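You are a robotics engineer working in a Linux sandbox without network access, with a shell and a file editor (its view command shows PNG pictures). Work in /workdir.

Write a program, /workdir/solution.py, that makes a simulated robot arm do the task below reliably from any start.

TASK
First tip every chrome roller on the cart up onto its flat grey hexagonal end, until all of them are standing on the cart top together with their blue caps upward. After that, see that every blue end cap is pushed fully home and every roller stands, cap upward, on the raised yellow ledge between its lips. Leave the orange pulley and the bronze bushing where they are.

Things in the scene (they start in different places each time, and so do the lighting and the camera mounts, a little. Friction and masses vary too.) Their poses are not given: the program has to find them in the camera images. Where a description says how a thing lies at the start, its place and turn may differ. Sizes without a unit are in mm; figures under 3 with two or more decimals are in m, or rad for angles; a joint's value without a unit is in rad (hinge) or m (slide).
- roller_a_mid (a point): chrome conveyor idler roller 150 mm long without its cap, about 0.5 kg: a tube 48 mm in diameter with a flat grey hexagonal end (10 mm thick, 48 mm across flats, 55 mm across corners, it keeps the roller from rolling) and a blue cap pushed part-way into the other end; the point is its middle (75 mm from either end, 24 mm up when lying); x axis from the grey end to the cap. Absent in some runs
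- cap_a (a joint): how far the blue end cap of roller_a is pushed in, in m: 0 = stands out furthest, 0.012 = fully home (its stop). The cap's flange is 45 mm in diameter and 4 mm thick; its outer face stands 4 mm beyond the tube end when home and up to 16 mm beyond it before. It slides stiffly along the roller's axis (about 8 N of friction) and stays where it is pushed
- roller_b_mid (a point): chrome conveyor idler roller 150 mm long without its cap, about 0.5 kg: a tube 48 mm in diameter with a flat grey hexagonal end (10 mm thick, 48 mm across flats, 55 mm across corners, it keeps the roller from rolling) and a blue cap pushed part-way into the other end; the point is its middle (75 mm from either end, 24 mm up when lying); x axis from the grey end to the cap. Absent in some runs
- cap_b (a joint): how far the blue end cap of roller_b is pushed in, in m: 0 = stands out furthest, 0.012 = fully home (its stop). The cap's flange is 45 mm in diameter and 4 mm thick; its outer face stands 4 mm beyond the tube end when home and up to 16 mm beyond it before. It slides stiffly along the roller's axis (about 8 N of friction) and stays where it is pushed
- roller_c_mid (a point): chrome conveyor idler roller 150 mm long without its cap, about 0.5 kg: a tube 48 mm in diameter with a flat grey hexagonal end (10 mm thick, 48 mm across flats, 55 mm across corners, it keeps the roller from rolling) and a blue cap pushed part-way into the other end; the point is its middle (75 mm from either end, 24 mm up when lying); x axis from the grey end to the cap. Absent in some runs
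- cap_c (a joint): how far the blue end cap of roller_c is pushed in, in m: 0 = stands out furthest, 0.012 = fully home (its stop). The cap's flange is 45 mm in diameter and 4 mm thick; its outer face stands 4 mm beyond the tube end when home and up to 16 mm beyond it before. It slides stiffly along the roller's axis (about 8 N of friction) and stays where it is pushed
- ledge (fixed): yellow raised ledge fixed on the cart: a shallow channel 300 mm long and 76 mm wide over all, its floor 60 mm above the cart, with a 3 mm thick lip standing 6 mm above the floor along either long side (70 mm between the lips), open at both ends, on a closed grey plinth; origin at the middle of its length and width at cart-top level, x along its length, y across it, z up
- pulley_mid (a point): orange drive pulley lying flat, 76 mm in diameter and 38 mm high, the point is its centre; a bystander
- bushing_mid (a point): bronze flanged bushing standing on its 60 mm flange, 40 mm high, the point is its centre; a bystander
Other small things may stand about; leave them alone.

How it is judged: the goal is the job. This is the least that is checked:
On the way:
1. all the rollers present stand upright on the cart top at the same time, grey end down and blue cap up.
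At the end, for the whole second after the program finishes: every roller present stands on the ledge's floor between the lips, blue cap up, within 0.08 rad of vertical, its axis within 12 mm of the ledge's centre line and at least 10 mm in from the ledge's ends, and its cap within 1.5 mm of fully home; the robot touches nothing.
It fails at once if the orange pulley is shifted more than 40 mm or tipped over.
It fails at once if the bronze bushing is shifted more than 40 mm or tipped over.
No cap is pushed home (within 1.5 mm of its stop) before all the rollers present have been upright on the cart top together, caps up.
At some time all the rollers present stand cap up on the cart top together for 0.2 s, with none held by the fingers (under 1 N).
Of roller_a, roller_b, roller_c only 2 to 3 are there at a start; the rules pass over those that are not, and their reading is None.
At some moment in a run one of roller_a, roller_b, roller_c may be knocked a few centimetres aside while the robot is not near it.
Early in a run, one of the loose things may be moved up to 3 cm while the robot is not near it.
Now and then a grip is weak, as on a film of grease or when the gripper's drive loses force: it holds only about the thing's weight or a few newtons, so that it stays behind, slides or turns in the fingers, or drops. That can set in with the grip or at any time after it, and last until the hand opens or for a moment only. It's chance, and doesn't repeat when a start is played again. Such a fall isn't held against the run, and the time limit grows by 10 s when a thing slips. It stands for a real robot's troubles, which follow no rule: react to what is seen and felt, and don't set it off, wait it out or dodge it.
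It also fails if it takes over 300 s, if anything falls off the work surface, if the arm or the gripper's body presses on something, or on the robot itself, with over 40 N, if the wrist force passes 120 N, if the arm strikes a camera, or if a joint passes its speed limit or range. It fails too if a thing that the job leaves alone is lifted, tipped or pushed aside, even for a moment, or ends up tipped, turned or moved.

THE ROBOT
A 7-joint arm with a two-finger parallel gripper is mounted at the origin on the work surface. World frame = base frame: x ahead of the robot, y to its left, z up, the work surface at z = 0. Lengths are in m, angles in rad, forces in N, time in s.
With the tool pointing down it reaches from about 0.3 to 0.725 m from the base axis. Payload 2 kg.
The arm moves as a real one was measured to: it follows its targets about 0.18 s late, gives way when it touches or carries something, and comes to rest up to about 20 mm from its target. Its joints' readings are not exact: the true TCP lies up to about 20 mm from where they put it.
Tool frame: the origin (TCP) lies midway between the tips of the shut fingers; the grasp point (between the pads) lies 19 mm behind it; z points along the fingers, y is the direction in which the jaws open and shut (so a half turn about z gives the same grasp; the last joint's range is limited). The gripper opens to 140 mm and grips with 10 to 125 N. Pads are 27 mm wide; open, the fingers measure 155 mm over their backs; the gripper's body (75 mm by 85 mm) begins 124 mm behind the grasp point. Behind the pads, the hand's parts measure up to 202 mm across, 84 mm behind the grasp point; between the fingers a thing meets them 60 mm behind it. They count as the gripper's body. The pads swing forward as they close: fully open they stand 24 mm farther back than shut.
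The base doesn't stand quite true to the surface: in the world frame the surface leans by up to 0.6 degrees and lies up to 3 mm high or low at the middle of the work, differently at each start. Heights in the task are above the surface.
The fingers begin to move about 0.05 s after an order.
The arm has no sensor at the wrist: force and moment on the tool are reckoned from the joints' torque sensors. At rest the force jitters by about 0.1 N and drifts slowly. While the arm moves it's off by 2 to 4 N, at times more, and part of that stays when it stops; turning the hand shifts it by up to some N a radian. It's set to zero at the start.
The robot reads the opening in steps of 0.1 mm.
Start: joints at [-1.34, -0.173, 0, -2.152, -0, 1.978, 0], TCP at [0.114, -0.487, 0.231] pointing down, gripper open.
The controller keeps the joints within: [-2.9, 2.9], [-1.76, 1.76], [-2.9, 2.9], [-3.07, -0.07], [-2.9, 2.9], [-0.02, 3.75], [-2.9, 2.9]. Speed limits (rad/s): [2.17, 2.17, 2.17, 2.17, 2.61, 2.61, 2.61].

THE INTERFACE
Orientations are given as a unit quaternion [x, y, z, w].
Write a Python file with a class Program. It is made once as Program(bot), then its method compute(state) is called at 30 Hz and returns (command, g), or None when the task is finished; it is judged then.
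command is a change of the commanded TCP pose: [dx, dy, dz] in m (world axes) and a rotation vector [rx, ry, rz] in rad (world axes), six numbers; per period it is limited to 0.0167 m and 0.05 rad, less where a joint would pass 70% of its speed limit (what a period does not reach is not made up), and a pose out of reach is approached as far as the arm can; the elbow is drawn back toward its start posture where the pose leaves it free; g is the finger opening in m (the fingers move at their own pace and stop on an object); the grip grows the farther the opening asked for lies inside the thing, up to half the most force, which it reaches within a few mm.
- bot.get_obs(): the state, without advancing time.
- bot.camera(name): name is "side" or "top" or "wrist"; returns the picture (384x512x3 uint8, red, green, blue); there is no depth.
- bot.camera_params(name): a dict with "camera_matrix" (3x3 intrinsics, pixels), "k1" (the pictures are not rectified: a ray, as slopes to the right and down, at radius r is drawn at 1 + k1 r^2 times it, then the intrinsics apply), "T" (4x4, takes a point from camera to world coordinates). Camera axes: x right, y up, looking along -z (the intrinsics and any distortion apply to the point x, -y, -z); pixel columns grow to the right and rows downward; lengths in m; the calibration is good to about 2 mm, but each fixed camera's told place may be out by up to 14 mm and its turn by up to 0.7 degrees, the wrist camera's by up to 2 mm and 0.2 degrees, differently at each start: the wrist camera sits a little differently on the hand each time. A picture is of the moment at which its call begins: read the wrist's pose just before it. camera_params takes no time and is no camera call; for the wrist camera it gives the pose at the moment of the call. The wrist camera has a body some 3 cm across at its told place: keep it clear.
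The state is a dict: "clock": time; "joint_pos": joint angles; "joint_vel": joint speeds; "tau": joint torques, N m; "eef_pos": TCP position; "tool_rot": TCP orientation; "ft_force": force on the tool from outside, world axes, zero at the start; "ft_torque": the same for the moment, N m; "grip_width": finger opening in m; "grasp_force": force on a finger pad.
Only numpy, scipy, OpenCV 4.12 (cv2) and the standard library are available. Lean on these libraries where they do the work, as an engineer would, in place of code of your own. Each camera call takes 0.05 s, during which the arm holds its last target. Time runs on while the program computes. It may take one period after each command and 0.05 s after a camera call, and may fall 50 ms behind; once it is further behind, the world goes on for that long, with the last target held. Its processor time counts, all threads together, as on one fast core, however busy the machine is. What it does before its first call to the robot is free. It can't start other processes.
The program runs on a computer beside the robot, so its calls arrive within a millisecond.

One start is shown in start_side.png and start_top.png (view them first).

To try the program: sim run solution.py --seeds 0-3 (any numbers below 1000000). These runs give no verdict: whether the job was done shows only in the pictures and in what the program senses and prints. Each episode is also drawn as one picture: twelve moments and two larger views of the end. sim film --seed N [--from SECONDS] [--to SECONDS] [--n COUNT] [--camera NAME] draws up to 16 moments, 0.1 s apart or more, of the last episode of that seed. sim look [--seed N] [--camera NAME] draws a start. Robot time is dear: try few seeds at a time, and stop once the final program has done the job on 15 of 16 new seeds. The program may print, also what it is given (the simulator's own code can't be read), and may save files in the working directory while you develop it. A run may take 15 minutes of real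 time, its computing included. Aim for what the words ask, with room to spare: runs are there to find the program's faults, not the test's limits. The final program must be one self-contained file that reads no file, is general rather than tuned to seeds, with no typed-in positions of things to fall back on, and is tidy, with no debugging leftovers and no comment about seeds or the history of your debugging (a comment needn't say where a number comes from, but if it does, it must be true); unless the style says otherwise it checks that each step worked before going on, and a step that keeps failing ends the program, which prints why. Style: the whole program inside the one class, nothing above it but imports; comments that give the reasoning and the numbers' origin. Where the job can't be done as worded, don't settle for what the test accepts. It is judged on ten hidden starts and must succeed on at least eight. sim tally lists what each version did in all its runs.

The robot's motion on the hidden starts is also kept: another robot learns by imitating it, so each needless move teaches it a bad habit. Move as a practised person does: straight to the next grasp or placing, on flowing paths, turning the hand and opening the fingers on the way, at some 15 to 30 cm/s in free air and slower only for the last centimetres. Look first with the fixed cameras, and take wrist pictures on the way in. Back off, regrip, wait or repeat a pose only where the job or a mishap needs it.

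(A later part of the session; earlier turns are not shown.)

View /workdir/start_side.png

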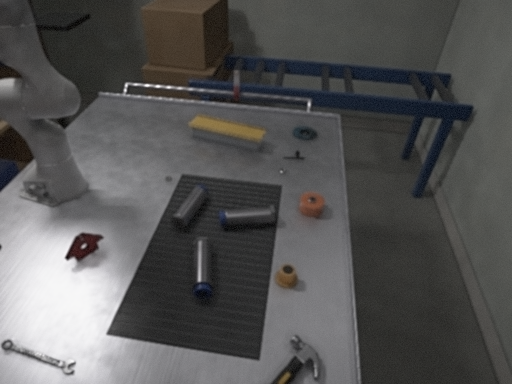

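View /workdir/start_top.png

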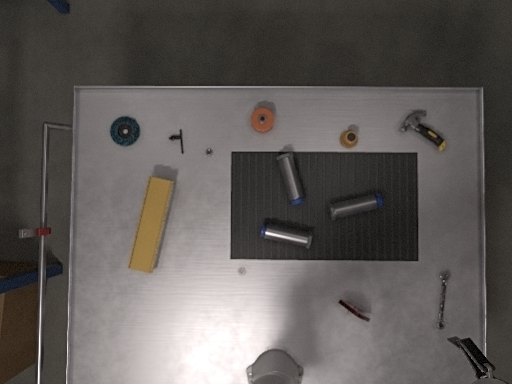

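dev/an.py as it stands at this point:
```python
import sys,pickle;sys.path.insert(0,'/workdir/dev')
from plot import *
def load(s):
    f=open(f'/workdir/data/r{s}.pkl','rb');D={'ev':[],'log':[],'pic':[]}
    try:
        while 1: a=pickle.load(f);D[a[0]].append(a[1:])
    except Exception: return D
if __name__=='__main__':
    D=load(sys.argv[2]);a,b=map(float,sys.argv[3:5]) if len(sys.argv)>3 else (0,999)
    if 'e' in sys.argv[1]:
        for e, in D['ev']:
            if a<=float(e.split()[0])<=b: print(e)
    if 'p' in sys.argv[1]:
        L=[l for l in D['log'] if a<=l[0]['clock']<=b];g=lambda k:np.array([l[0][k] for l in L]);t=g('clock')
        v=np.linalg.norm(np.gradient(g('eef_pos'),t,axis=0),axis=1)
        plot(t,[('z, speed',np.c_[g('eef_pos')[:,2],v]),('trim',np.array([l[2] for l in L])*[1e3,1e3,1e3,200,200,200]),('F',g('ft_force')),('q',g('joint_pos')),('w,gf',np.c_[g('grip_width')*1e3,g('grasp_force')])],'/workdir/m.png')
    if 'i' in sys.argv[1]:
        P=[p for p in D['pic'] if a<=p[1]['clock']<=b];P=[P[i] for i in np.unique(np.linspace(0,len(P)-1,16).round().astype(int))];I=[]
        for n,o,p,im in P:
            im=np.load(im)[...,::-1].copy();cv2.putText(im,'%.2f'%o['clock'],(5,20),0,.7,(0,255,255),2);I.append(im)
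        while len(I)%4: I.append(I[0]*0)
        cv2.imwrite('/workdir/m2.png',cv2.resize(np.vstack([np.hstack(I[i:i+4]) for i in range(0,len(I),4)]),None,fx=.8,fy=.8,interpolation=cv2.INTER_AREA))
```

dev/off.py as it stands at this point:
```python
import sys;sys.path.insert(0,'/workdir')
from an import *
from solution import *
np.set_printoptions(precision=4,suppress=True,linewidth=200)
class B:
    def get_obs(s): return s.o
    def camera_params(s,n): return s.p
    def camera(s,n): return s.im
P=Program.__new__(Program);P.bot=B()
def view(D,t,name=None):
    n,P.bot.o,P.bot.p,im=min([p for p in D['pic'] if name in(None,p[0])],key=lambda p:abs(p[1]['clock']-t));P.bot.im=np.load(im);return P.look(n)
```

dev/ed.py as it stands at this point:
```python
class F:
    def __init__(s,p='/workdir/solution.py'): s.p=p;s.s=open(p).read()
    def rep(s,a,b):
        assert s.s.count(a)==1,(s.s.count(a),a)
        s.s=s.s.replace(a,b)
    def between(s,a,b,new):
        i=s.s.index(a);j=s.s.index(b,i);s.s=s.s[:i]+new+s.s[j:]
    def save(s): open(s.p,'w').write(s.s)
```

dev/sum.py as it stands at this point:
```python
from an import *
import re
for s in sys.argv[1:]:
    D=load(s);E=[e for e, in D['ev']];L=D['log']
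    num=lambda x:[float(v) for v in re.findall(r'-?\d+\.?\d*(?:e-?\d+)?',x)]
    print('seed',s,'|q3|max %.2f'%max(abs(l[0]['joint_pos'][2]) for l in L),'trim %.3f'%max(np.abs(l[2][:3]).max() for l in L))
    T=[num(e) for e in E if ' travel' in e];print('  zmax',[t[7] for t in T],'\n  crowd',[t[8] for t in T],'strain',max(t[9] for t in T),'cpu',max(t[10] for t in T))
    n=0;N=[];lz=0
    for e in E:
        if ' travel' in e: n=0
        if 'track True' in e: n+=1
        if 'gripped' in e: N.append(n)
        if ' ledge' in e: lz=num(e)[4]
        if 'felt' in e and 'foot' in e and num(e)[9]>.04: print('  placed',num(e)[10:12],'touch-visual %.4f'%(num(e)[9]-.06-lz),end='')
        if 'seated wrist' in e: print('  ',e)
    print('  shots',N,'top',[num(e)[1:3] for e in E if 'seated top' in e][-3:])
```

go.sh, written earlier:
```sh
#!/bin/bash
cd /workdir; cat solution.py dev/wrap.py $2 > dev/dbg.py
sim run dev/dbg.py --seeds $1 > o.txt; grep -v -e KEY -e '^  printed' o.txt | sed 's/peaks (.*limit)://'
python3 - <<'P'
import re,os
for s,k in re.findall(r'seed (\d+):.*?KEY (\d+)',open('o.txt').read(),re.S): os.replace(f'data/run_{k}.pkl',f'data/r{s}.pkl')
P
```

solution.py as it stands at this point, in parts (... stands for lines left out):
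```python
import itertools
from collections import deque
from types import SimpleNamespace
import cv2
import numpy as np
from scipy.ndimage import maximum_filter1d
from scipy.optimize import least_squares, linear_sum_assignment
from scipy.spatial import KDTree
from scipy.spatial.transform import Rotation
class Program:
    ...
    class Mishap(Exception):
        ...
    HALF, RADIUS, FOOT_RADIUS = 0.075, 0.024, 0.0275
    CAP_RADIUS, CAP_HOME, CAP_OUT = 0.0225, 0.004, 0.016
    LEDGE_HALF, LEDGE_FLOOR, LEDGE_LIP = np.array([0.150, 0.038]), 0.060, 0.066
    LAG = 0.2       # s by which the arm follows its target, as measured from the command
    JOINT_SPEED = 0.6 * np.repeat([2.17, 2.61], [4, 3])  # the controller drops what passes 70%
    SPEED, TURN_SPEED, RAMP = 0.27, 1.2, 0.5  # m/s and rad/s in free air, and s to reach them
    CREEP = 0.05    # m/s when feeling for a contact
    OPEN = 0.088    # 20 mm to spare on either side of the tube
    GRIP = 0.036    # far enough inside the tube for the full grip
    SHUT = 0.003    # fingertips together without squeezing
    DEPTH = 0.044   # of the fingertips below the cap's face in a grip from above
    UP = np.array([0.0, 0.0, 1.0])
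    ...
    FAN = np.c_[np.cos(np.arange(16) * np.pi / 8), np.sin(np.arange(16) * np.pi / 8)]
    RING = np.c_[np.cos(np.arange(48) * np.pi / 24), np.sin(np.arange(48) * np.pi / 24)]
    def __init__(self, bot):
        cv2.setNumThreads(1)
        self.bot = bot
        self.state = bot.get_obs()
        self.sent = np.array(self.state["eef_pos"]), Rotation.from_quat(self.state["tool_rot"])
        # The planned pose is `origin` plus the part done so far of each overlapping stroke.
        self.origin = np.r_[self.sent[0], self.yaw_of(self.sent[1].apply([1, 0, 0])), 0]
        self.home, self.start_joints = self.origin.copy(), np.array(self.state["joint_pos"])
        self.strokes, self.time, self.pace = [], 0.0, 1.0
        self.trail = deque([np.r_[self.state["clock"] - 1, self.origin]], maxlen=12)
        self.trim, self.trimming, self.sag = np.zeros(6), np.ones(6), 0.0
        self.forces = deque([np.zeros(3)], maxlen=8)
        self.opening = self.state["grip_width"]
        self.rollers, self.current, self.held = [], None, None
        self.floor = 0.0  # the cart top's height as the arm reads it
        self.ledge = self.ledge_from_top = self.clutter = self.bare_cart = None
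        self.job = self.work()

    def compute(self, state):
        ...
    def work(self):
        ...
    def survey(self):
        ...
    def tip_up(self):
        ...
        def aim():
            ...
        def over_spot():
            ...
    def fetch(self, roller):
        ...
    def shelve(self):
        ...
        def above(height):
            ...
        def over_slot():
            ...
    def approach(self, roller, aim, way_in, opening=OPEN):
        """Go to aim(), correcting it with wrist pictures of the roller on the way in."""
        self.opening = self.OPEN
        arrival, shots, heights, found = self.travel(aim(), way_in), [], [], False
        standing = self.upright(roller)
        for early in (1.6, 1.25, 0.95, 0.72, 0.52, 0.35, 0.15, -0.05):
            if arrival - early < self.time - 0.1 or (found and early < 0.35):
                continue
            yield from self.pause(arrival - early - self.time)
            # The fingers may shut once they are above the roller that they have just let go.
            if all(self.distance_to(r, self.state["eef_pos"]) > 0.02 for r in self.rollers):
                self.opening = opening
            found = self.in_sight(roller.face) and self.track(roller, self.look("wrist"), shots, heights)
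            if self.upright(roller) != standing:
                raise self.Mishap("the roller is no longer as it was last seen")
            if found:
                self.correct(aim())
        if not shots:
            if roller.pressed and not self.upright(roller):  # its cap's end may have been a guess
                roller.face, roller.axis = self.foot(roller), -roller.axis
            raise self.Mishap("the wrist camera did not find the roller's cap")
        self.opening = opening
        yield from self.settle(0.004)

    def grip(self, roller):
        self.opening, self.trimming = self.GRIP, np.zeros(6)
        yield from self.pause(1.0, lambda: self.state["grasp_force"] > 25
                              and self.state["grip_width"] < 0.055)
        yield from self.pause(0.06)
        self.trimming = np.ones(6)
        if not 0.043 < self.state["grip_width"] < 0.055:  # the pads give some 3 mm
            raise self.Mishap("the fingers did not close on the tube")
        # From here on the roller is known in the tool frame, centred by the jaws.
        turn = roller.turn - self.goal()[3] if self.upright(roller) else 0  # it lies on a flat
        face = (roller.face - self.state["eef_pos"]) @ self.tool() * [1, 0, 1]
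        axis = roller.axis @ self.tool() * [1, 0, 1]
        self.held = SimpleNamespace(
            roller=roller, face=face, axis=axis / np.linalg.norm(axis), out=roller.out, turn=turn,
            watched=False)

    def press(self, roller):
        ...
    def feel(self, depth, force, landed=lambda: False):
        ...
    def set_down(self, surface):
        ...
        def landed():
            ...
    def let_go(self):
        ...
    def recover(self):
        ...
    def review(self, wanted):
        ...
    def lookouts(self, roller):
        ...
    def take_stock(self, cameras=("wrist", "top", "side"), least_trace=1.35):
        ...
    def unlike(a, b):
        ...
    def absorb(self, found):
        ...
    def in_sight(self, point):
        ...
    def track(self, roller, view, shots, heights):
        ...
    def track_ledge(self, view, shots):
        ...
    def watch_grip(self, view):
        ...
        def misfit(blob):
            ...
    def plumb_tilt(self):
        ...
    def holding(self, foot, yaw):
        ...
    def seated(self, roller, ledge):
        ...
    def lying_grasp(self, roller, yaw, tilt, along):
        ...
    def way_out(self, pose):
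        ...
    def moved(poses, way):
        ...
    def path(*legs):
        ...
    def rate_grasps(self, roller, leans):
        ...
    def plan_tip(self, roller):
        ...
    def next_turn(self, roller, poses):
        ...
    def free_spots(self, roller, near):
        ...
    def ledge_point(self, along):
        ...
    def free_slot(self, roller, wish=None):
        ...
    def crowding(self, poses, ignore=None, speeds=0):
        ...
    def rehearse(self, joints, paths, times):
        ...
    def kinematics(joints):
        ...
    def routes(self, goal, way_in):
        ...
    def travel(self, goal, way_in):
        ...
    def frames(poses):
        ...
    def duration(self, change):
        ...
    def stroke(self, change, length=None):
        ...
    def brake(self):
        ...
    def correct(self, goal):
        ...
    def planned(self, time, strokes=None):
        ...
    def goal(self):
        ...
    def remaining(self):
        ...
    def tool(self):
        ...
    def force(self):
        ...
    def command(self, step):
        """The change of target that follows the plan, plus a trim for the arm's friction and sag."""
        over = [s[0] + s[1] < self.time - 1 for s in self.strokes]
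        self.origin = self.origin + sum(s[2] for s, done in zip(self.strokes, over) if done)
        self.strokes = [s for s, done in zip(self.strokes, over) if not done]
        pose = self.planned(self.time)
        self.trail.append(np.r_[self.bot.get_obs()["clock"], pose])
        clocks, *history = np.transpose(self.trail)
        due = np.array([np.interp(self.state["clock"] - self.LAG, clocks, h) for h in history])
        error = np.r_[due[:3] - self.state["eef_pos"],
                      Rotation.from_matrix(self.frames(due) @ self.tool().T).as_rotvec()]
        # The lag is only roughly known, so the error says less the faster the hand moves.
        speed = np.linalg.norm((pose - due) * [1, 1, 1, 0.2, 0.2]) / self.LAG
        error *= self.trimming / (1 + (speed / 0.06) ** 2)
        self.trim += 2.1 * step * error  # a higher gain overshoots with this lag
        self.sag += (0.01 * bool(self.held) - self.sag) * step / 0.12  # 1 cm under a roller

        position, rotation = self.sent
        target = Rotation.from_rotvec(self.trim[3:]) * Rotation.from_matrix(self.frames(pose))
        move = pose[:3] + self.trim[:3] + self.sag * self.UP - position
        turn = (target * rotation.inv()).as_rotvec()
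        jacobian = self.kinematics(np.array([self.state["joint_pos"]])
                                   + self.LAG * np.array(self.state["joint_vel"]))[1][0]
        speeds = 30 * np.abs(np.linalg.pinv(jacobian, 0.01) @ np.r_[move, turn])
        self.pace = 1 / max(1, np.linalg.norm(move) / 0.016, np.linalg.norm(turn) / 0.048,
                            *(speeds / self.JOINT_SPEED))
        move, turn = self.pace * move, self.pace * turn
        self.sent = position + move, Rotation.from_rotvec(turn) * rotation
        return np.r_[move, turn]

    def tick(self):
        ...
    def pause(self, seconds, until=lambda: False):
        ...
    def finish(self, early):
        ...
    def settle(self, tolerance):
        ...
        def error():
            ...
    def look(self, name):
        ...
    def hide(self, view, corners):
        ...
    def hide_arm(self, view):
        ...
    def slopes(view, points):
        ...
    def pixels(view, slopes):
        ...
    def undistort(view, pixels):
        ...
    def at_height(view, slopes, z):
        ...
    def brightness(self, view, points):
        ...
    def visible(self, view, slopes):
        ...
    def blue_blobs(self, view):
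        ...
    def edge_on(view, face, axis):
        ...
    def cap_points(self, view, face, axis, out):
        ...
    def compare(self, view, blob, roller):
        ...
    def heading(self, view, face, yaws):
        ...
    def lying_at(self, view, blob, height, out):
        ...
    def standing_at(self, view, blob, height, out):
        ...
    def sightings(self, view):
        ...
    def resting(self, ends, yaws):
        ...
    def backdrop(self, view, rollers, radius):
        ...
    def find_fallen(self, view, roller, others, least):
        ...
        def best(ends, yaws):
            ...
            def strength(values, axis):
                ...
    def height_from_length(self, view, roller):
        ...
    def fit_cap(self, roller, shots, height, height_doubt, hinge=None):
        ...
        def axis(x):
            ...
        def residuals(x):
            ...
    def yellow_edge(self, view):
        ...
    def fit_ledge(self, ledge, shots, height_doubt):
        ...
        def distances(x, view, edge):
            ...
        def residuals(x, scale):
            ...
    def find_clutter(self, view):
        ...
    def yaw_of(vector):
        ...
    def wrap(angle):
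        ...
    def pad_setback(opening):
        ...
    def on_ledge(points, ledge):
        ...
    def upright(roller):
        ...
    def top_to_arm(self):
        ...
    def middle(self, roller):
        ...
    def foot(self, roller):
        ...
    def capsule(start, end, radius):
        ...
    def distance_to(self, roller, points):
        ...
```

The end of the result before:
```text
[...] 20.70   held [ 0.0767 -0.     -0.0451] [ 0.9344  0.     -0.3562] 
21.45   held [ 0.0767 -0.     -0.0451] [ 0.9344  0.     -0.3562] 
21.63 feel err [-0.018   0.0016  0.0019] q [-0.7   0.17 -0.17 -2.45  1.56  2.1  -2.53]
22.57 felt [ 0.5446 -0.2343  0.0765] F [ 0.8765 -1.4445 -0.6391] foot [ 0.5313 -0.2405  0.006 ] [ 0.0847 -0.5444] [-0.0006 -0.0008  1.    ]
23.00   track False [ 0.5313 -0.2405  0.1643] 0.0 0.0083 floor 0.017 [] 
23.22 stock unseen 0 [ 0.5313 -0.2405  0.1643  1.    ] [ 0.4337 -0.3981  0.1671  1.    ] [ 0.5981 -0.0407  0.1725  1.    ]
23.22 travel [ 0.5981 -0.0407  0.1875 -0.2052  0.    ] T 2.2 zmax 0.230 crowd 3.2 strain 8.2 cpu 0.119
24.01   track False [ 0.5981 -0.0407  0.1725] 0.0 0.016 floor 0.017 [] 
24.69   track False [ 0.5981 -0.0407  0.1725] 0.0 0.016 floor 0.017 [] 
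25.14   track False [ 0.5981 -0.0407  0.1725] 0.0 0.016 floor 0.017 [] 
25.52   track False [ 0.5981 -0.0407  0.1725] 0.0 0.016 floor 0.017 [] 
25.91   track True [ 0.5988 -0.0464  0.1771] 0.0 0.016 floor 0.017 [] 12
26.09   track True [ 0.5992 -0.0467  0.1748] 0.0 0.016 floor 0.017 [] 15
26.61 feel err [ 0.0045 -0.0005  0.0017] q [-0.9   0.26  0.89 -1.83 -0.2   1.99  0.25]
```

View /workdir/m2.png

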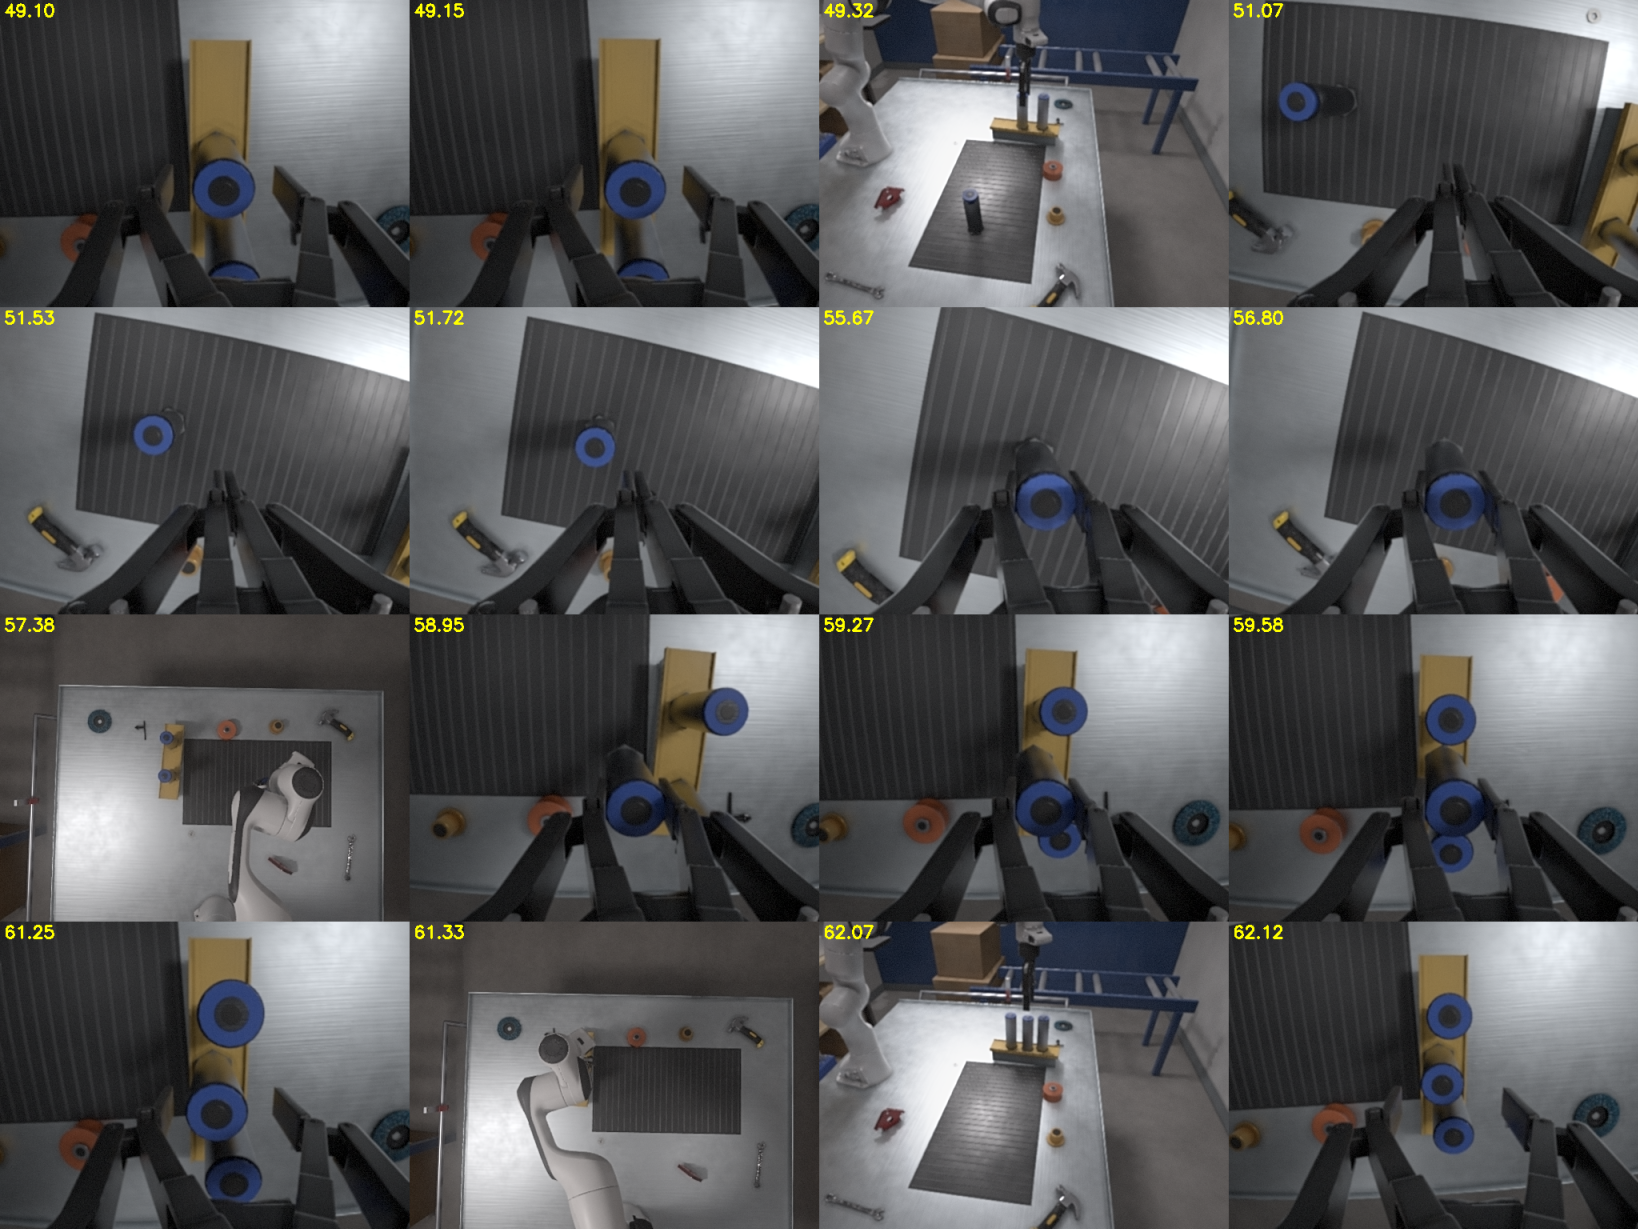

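```bash
cd /workdir/dev && python3 an.py i 19 7 16; cat > t5.py <<'E'
from off import *
import re
num=lambda x:[float(v) for v in re.findall(r'-?\d+\.?\d*(?:e-?\d+)?',x)]
for s in sys.argv[1:]:
    D=load(s);E=[e for e, in D['ev']];L=D['log'];T=np.array([l[0]['clock'] for l in L])
    for e in E:
        if ' ledge' in e: lg=np.array(num(e)[2:6])
        if 'felt' in e and 'foot' in e and num(e)[9]>.04:
            t=num(e)[0];i=np.searchsorted(T,t-.01);R=lambda l:Rotation.from_quat(l[0]['tool_rot']).as_matrix()
            f=(np.array(num(e)[7:10])-L[i][0]['eef_pos'])@R(L[i]);J=[np.searchsorted(T,t+d) for d in np.arange(-1.2,.45,.15)]
            print(s,'foot',np.round([1e3*P.on_ledge(L[j][0]['eef_pos']+R(L[j])@f,lg)[1] for j in J]),'tcp',np.round([1e3*P.on_ledge(L[j][0]['eef_pos'],lg)[1] for j in J[4:]]),'z',np.round([1e3*((L[j][0]['eef_pos']+R(L[j])@f)[2]-num(e)[9]) for j in J[2:9]]),end='')
        if 'seated wrist' in e: print(' seen',num(e)[2]*1e3)
E
python3 t5.py 3 4 9 17 18 19 20
```

View /workdir/m2.png

```text
3 foot [ 1. -2. -2. -2. -1.  1.  1.  0.  0.  1. -0.] tcp [-0.  1.  2.  1.  1.  1.  0.] z [45. 26. 17. 14.  9.  1. -0.] seen 3.4
3 foot [ 7.  3. -1. -2. -1. -1.  1.  2.  2.  3.  3.] tcp [-1. -0.  1.  2.  2.  3.  3.] z [15. 15. 16. 17. 13.  7. -0.] seen 4.8999999999999995
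3 foot [-4. -2. -2. -3. -2. -0.  2.  3.  3.  4.  4.] tcp [-1. -0.  2.  3.  3.  4.  4.] z [ 9.  9. 10. 10.  7.  1. -0.] seen 0.3
3 foot [ 7.  3. -1. -2. -2. -1.  1.  0. -1. -1. -1.] tcp [-2. -0.  1.  0. -1. -0. -1.] z [47. 29. 17. 16. 11.  5. -0.] seen -4.6
4 foot [ 1. -4. -5. -4. -1.  1.  2.  2.  3.  4.  3.] tcp [-1.  1.  2.  2.  2.  3.  3.] z [12. 14. 14. 14.  9.  2. -0.] seen 2.9
4 foot [-10.  -7.  -4.  -2.  -1.   1.   3.   3.   3.   5.   5.] tcp [-1.  1.  2.  2.  2.  4.  4.] z [15. 15. 14. 14. 12.  5.  0.] seen -0.9
4 foot [-13. -12.  -7.  -3.   0.   2.   4.   3.   4.   6.   6.] tcp [1. 2. 4. 3. 3. 5. 5.] z [12. 13. 13. 12.  7.  1. -0.] seen 4.0
9 foot [ 4. -1. -2. -1. -0.  1.  2.  2.  2.  3.  2.] tcp [-1. -0.  0.  1.  1.  2.  1.] z [16. 17. 17. 16. 11.  1. -0.] seen 2.8
9 foot [-1.  4.  1. -2. -2.  0.  2.  3.  3.  4.  4.] tcp [-3. -1.  1.  2.  2.  2.  2.] z [13. 15. 16. 15. 11.  2. -0.] seen 3.5
9 foot [-22.  -9.  -5.  -5.  -4.  -2.   1.   3.   5.   5.   6.] tcp [-5. -3. -1.  1.  2.  3.  3.] z [16. 13. 13. 13. 12.  7.  0.] seen 2.9
9 foot [-7. -6. -3. -1.  0.  0. -0. -1. -0.  1.  1.] tcp [-1. -1. -2. -2. -2. -1. -1.] z [18. 20. 20. 14.  6.  0. -0.] seen 2.2
17 foot [6. 9. 6. 4. 3. 2. 3. 3. 3. 3. 2.] tcp [2. 2. 2. 2. 2. 2. 2.] z [17. 13. 13. 13.  7. -0. -0.] seen 9.4
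17 foot [-22.   0.   8.   4.  -0.  -1.  -1.  -1.  -1.  -1.  -2.] tcp [-1. -2. -1. -1. -1. -0. -1.] z [18. 11. 12. 14. 11.  7.  0.] seen -1.9
17 foot [ 2. -1. -4. -4. -3. -3. -2. -3. -3. -2. -2.] tcp [-2. -1. -1. -2. -2. -1. -1.] z [20. 12. 10. 10.  7.  0. -0.] seen -2.8
18 foot [ 1. -5. -6. -4. -3. -2. -0.  1.  1.  4.  4.] tcp [-3. -2. -0.  0.  1.  3.  3.] z [16. 19. 20. 19. 17.  8.  0.] seen 3.8
18 foot [-9. -8. -6. -4. -3. -2. -0.  1.  2.  4.  4.] tcp [-3. -2. -1.  1.  1.  3.  3.] z [18. 19. 19. 18. 16.  8. -0.] seen -1.1
18 foot [-10.  -9.  -6.  -3.  -1.   1.   3.   3.   3.   5.   5.] tcp [-1.  0.  2.  2.  2.  3.  3.] z [15. 17. 17. 16. 10.  2. -0.] seen -4.1000000000000005
19 foot [-9. -7. -7. -5. -3. -0.  2.  4.  5.  8.  8.] tcp [-2.  0.  3.  5.  6.  8.  8.] z [12. 13. 15. 16. 13.  7. -0.] seen 7.6
19 foot [-10.  -8.  -6.  -3.  -0.   2.   4.   5.   6.   7.   7.] tcp [1. 3. 5. 5. 6. 7. 6.] z [12. 13. 14. 14.  9.  1. -0.] seen 4.0
20 foot [-3. -4. -4. -3. -2. -1. -2. -3. -2. -2. -2.] tcp [-2. -2. -2. -3. -3. -2. -2.] z [21. 21. 21. 18. 10.  2. -0.] seen -6.5
20 foot [-4. -2. -2. -2. -1.  0.  2.  3.  3.  3.  3.] tcp [-2. -1.  1.  2.  1.  2.  2.] z [20. 20. 21. 20. 15.  7.  0.] seen -1.8
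```

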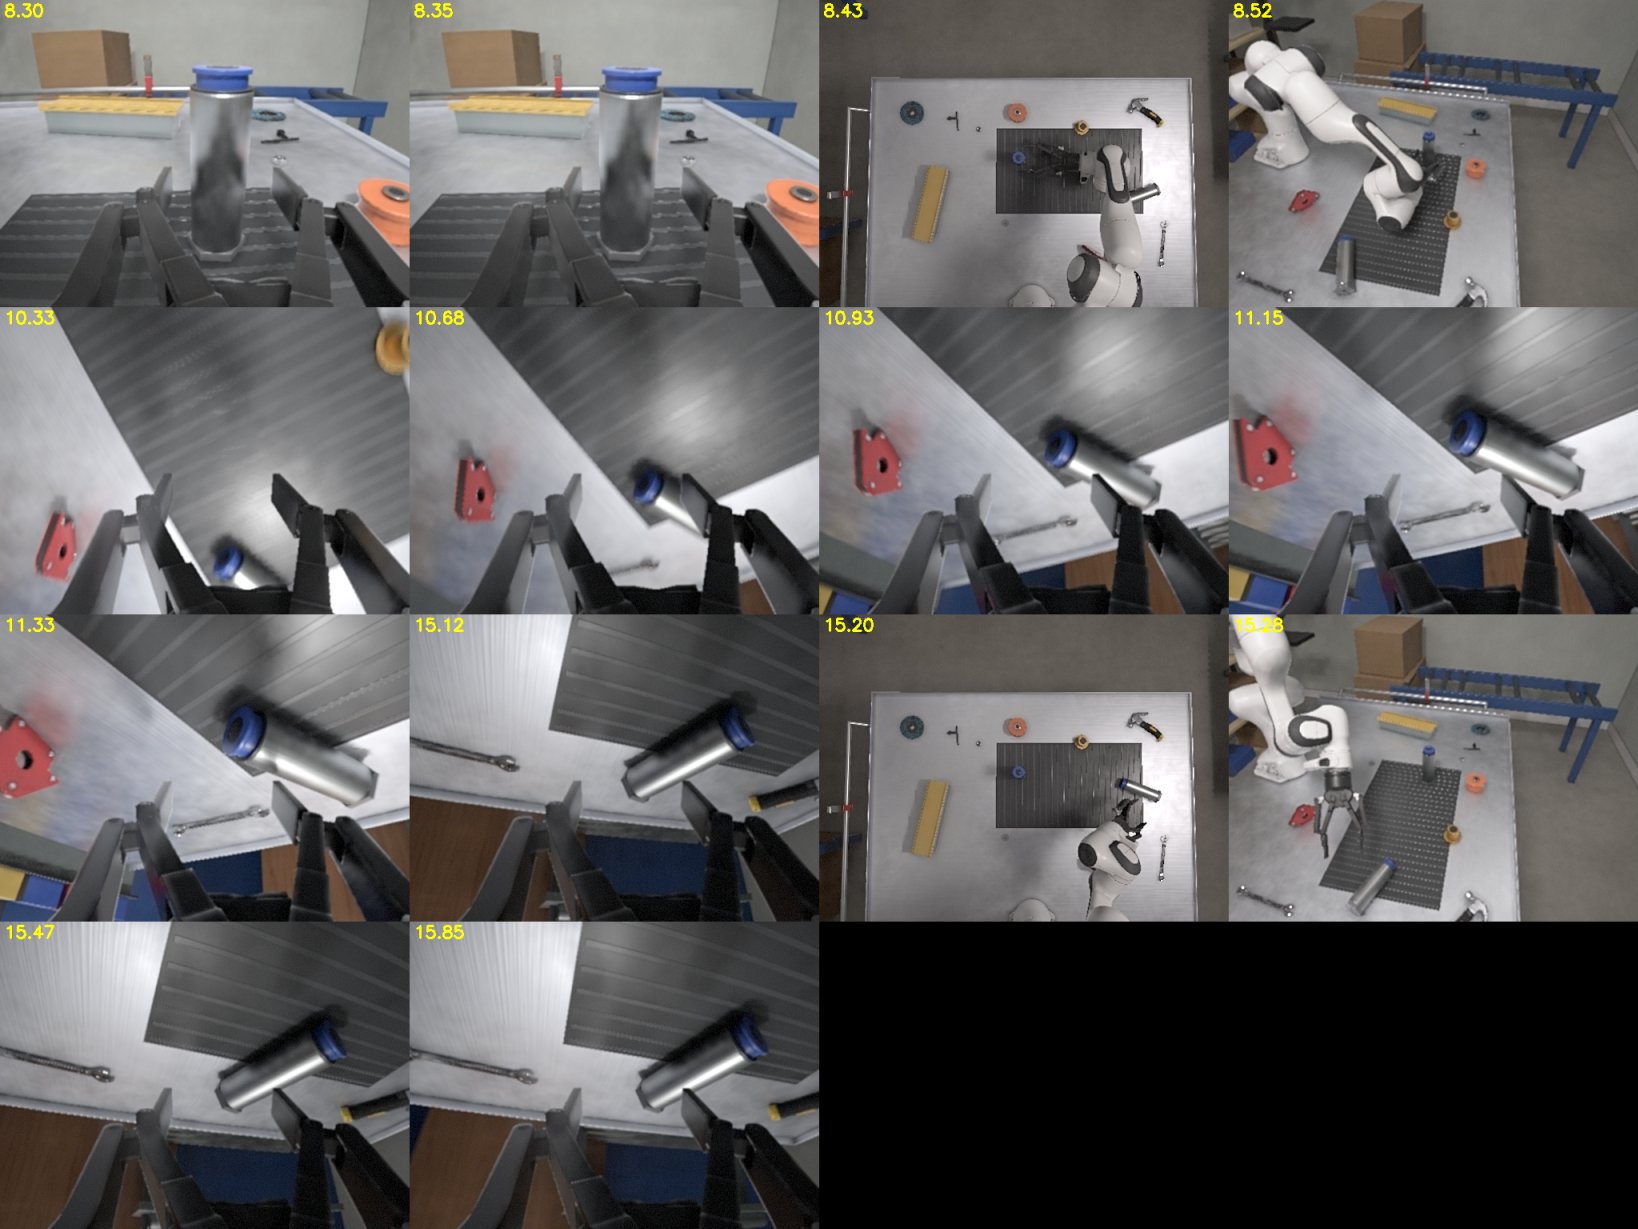

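```bash
cd /workdir/dev && python3 an.py ei 17 32 39 | cut -c1-170
```

View /workdir/m2.png

```text
33.67 grip err [-0.0027 -0.0028 -0.0001] F [-0.5728 -1.2797  2.05  ]
33.97 gripped 0.045815999999999996 62 F [ 0.4717 -1.0612  5.0343]
33.97   held [-0.0019  0.0002 -0.0431] [ 0.0049  0.     -1.    ] 
34.55   held [-0.0019  0.0003 -0.0429] [ 0.0049  0.     -1.    ] 
34.55 travel [ 0.6718  0.1999  0.1892 -0.0669 -0.0049] T 2.1 zmax 0.219 crowd 0.2 strain 0.8 cpu 0.036
34.55   held [-0.0019  0.0002 -0.0431] [ 0.0049  0.     -1.    ] 
35.23 stock unseen 0 [ 0.5269 -0.3236  0.1704  1.    ] [ 0.4597 -0.2107  0.1671  1.    ] [0.5042 0.03   0.2587 0.9997]
35.53   held [-0.0019  0.0002 -0.0423] [ 0.0049  0.     -1.    ] 
35.53   ledge 1 [ 0.6346  0.1814  0.0058 -0.0689]
35.92   held [-0.0019  0.0001 -0.0419] [ 0.0049  0.     -1.    ] 
35.92   ledge 2 [ 0.6342  0.1813  0.0058 -0.0701]
36.23   held [-0.0019  0.0002 -0.0422] [ 0.0049  0.     -1.    ] 
36.23   ledge 3 [ 0.6345  0.182   0.0048 -0.0734]
36.55   held [-0.0019  0.0001 -0.0421] [ 0.0049  0.     -1.    ] 
36.55   ledge 4 [ 0.6325  0.182   0.0069 -0.0814]
37.13 feel err [-0.0004  0.0023 -0.0021] q [ 0.22  0.59  0.03 -1.2  -0.01  1.78  0.31]
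37.77 felt [0.7051 0.1781 0.182 ] F [-1.2908 -1.2507  2.8373] foot [0.7034 0.1788 0.07  ] [0.0709 0.0026] [-0.0033 -0.006   1.    ]
38.20   track True [0.7041 0.1858 0.2215] 0.0 0.004 floor 0.0069 [] 16
38.58   track True [0.705  0.1855 0.221 ] 0.0 0.004 floor 0.0069 [] 16
38.58 seated wrist [0.072  0.0094] 0.2171
38.80 stock unseen 0 [ 0.5269 -0.3236  0.1704  1.    ] [ 0.4597 -0.2107  0.1671  1.    ] [0.705  0.1855 0.224  1.    ]
38.80 travel [ 0.4597 -0.2107  0.1821  0.1281  0.    ] T 2.4 zmax 0.266 crowd 0.0 strain 3.9 cpu 0.049
```

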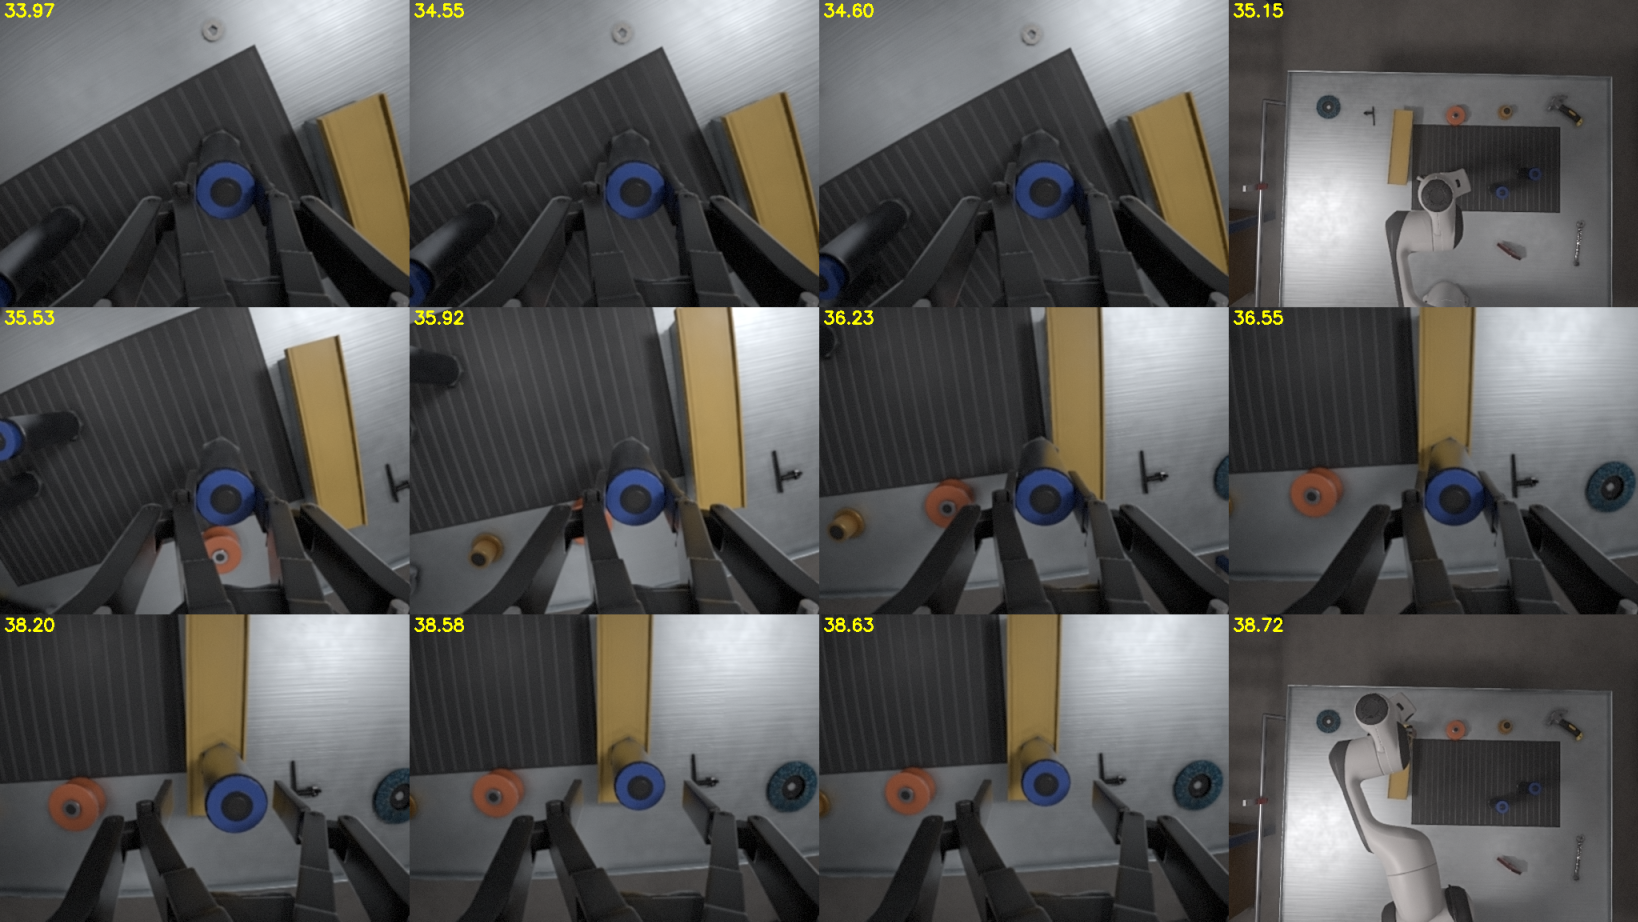

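```bash
cd /workdir/dev && python3 - <<'E'
from ed import F
f=F()
f.rep("""            if self.upright(roller) != standing:
                raise self.Mishap("the roller is no longer as it was last seen")
""","""            # A big correction made late would sweep an open finger into the roller.
            change = aim() - self.goal()
            sweep = abs(change[:3] @ self.frames(aim())[:, 1]) + 0.06 * abs(change[3])
            if self.upright(roller) != standing or (
                    opening == self.OPEN and sweep > 0.02 + 0.025 * early):
                raise self.Mishap("the roller has been moved since it was last seen")
""")
f.rep("""        yield from self.pause(1.0, lambda: self.state["grasp_force"] > 25
                              and self.state["grip_width"] < 0.055)
""","""        yield from self.pause(1.0, lambda: self.state["grip_width"] < (
            0.055 if self.state["grasp_force"] > 25 else 0.04))
""")
f.rep("""        error *= self.trimming / (1 + (speed / 0.06) ** 2)
        self.trim += 2.1 * step * error  # a higher gain overshoots with this lag
""","""        # What has been added lately has yet to take effect; adding it again would overshoot.
        added = 2.7 * step * (error - self.pending) * self.trimming / (1 + (speed / 0.06) ** 2)
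        self.trim += added
        self.pending += added - self.pending * step / 0.3
""")
f.rep("""        self.trim, self.trimming, self.sag = np.zeros(6), np.ones(6), 0.0
""","""        self.trim, self.pending, self.trimming, self.sag = np.zeros(6), np.zeros(6), np.ones(6), 0.0
""")
f.save()
E
cd ..; dev/go.sh 19; dev/go.sh 21-23; python3 dev/sum.py 19 21 22 23; cd dev; python3 t5.py 19 21 22 23
```

```text
seed 19: ran (43.38 s, 0.07 s of it while the program computed)
   {'wrist_N': 23.09, 'joint_speed': 0.51}
    Done: 2 rollers stand on the ledge with their caps home
seed 19 drawn, picture: /workdir/pics/film_47_19.png
1 run
seed 21: ran (42.27 s)
   {'wrist_N': 24.16, 'joint_speed': 0.61}
    Done: 2 rollers stand on the ledge with their caps home
seed 22: ran (41.42 s)
   {'wrist_N': 23.67, 'joint_speed': 0.61}
    21.6 s: the roller is sliding out of the fingers; trying again
    21.6 s: the roller slipped out of the fingers; trying again
    Done: 2 rollers stand on the ledge with their caps home
seed 23: ran (62.67 s, 0.25 s of it while the program computed)
   {'wrist_N': 24.34, 'joint_speed': 0.63}
    Done: 3 rollers stand on the ledge with their caps home
seed 21 drawn, picture: /workdir/pics/film_50_21.png
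seed 22 drawn, picture: /workdir/pics/film_50_22.png
seed 23 drawn, picture: /workdir/pics/film_50_23.png
3 run
seed 19 |q3|max 0.68 trim 0.009
  zmax [0.229, 0.106, 0.138, 0.099, 0.215, 0.217, 0.259, 0.221] 
  crowd [0.0, 0.0, 1.5, 0.0, 0.0, 0.2, 0.0, 0.2] strain 1.0 cpu 0.095
  placed [-0.0137, 0.0043] touch-visual 0.0023   27.80 seated wrist [-0.0117  0.0053] 0.2163
  placed [-0.0945, 0.0037] touch-visual 0.0029   41.12 seated wrist [-0.0939  0.0017] 0.2169
  shots [5, 3, 6, 5] top [[-0.0092, 0.0079], [-0.0093, 0.0075]]
seed 21 |q3|max 0.55 trim 0.008
  zmax [0.229, 0.106, 0.145, 0.108, 0.225, 0.217, 0.272, 0.222] 
  crowd [0.0, 0.0, 0.0, 0.0, 0.0, 0.2, 0.0, 0.2] strain 1.2 cpu 0.029
  placed [-0.0117, 0.0016] touch-visual 0.0154   26.48 seated wrist [-0.0181  0.0019] 0.2294
  placed [-0.0915, 0.0015] touch-visual -0.0012   40.00 seated wrist [-0.0904 -0.0023] 0.2128
  shots [6, 4, 6, 5] top [[-0.0125, 0.0049], [-0.0123, 0.0047]]
seed 22 |q3|max 0.45 trim 0.009
  zmax [0.229, 0.093, 0.193, 0.095, 0.225, 0.242, 0.217, 0.254, 0.217] 
  crowd [0.0, 0.0, 0.0, 0.0, 0.0, 0.0, 0.2, 0.0, 0.2] strain 1.9 cpu 0.05
  placed [-0.0109, -0.0007] touch-visual 0.0038   29.03 seated wrist [-0.0092 -0.0036] 0.2178
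  placed [-0.0951, 0.002] touch-visual 0.0054   39.15 seated wrist [-0.0943  0.0032] 0.2194
  shots [6, 6, 6, 4, 4] top [[-0.0058, -0.003], [-0.0053, -0.0035]]
seed 23 |q3|max 0.54 trim 0.009
  zmax [0.229, 0.111, 0.193, 0.112, 0.187, 0.141, 0.225, 0.218, 0.262, 0.225, 0.263, 0.225] 
  crowd [0.0, 0.0, 0.0, 0.0, 0.5, 0.0, 1.3, 0.2, 0.0, 0.2, 0.0, 0.2] strain 11.0 cpu 0.135
  placed [0.0255, -0.0057] touch-visual 0.0020   35.53 seated wrist [ 0.0248 -0.0013] 0.216
  placed [-0.0481, -0.0023] touch-visual 0.0029   47.27 seated wrist [-0.0475  0.0003] 0.2169
  placed [-0.1104, -0.0002] touch-visual 0.0028   60.40 seated wrist [-0.1101  0.    ] 0.2168
  shots [4, 5, 4, 3, 5, 4] top [[-0.0425, -0.0005], [0.0312, -0.0018], [0.0314, -0.0018]]
19 foot [-7. -6. -5. -3. -1.  0.  3.  3.  4.  6.  6.] tcp [-0.  1.  3.  4.  5.  6.  6.] z [13. 15. 16. 15. 10.  3. -0.] seen 5.3
19 foot [-9. -7. -6. -3. -1.  0.  2.  3.  4.  6.  5.] tcp [-0.  1.  3.  3.  4.  5.  5.] z [13. 14. 15. 15. 12.  3. -0.] seen 1.7
21 foot [-6. -4. -4. -4. -4. -3. -2.  1.  2.  4.  4.] tcp [-2. -1. -1.  1.  2.  4.  4.] z [ 3.  2.  2.  2.  2.  1. -0.] seen 1.9
21 foot [-10.  -7.  -3.  -1.  -0.   1.   2.   1.   1.   4.   3.] tcp [0. 1. 1. 1. 1. 3. 2.] z [18. 18. 18. 16.  9.  1. -0.] seen -2.3
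22 foot [-5. -6. -6. -5. -3. -3. -3. -1. -1.  1.  1.] tcp [-3. -3. -2. -1. -1.  0.  0.] z [13. 14. 15. 15. 13.  7.  0.] seen -3.6
22 foot [-11.  -2.  -1.  -1.  -1.  -1.   1.   2.   2.   3.   3.] tcp [-1. -1.  1.  2.  2.  3.  3.] z [22. 14. 11. 11. 11.  7.  0.] seen 3.2
23 foot [ 5.  4.  3.  2.  2.  0. -4. -6. -6. -4. -5.] tcp [ 2.  1. -3. -4. -4. -3. -4.] z [15. 16. 17. 14.  6.  0. -0.] seen -1.3
23 foot [-11.   2.   3.  -0.  -1.  -1.  -1.  -2.  -2.  -0.  -0.] tcp [-1. -1. -1. -1. -1.  1.  1.] z [17. 10. 11. 13. 12.  7.  0.] seen 0.3
23 foot [-8. -8. -6. -4. -3. -2. -0. -0. -0.  3.  4.] tcp [-1. -0.  1.  1.  1.  3.  3.] z [13. 14. 14. 13.  9.  2. -0.] seen 0.0
```

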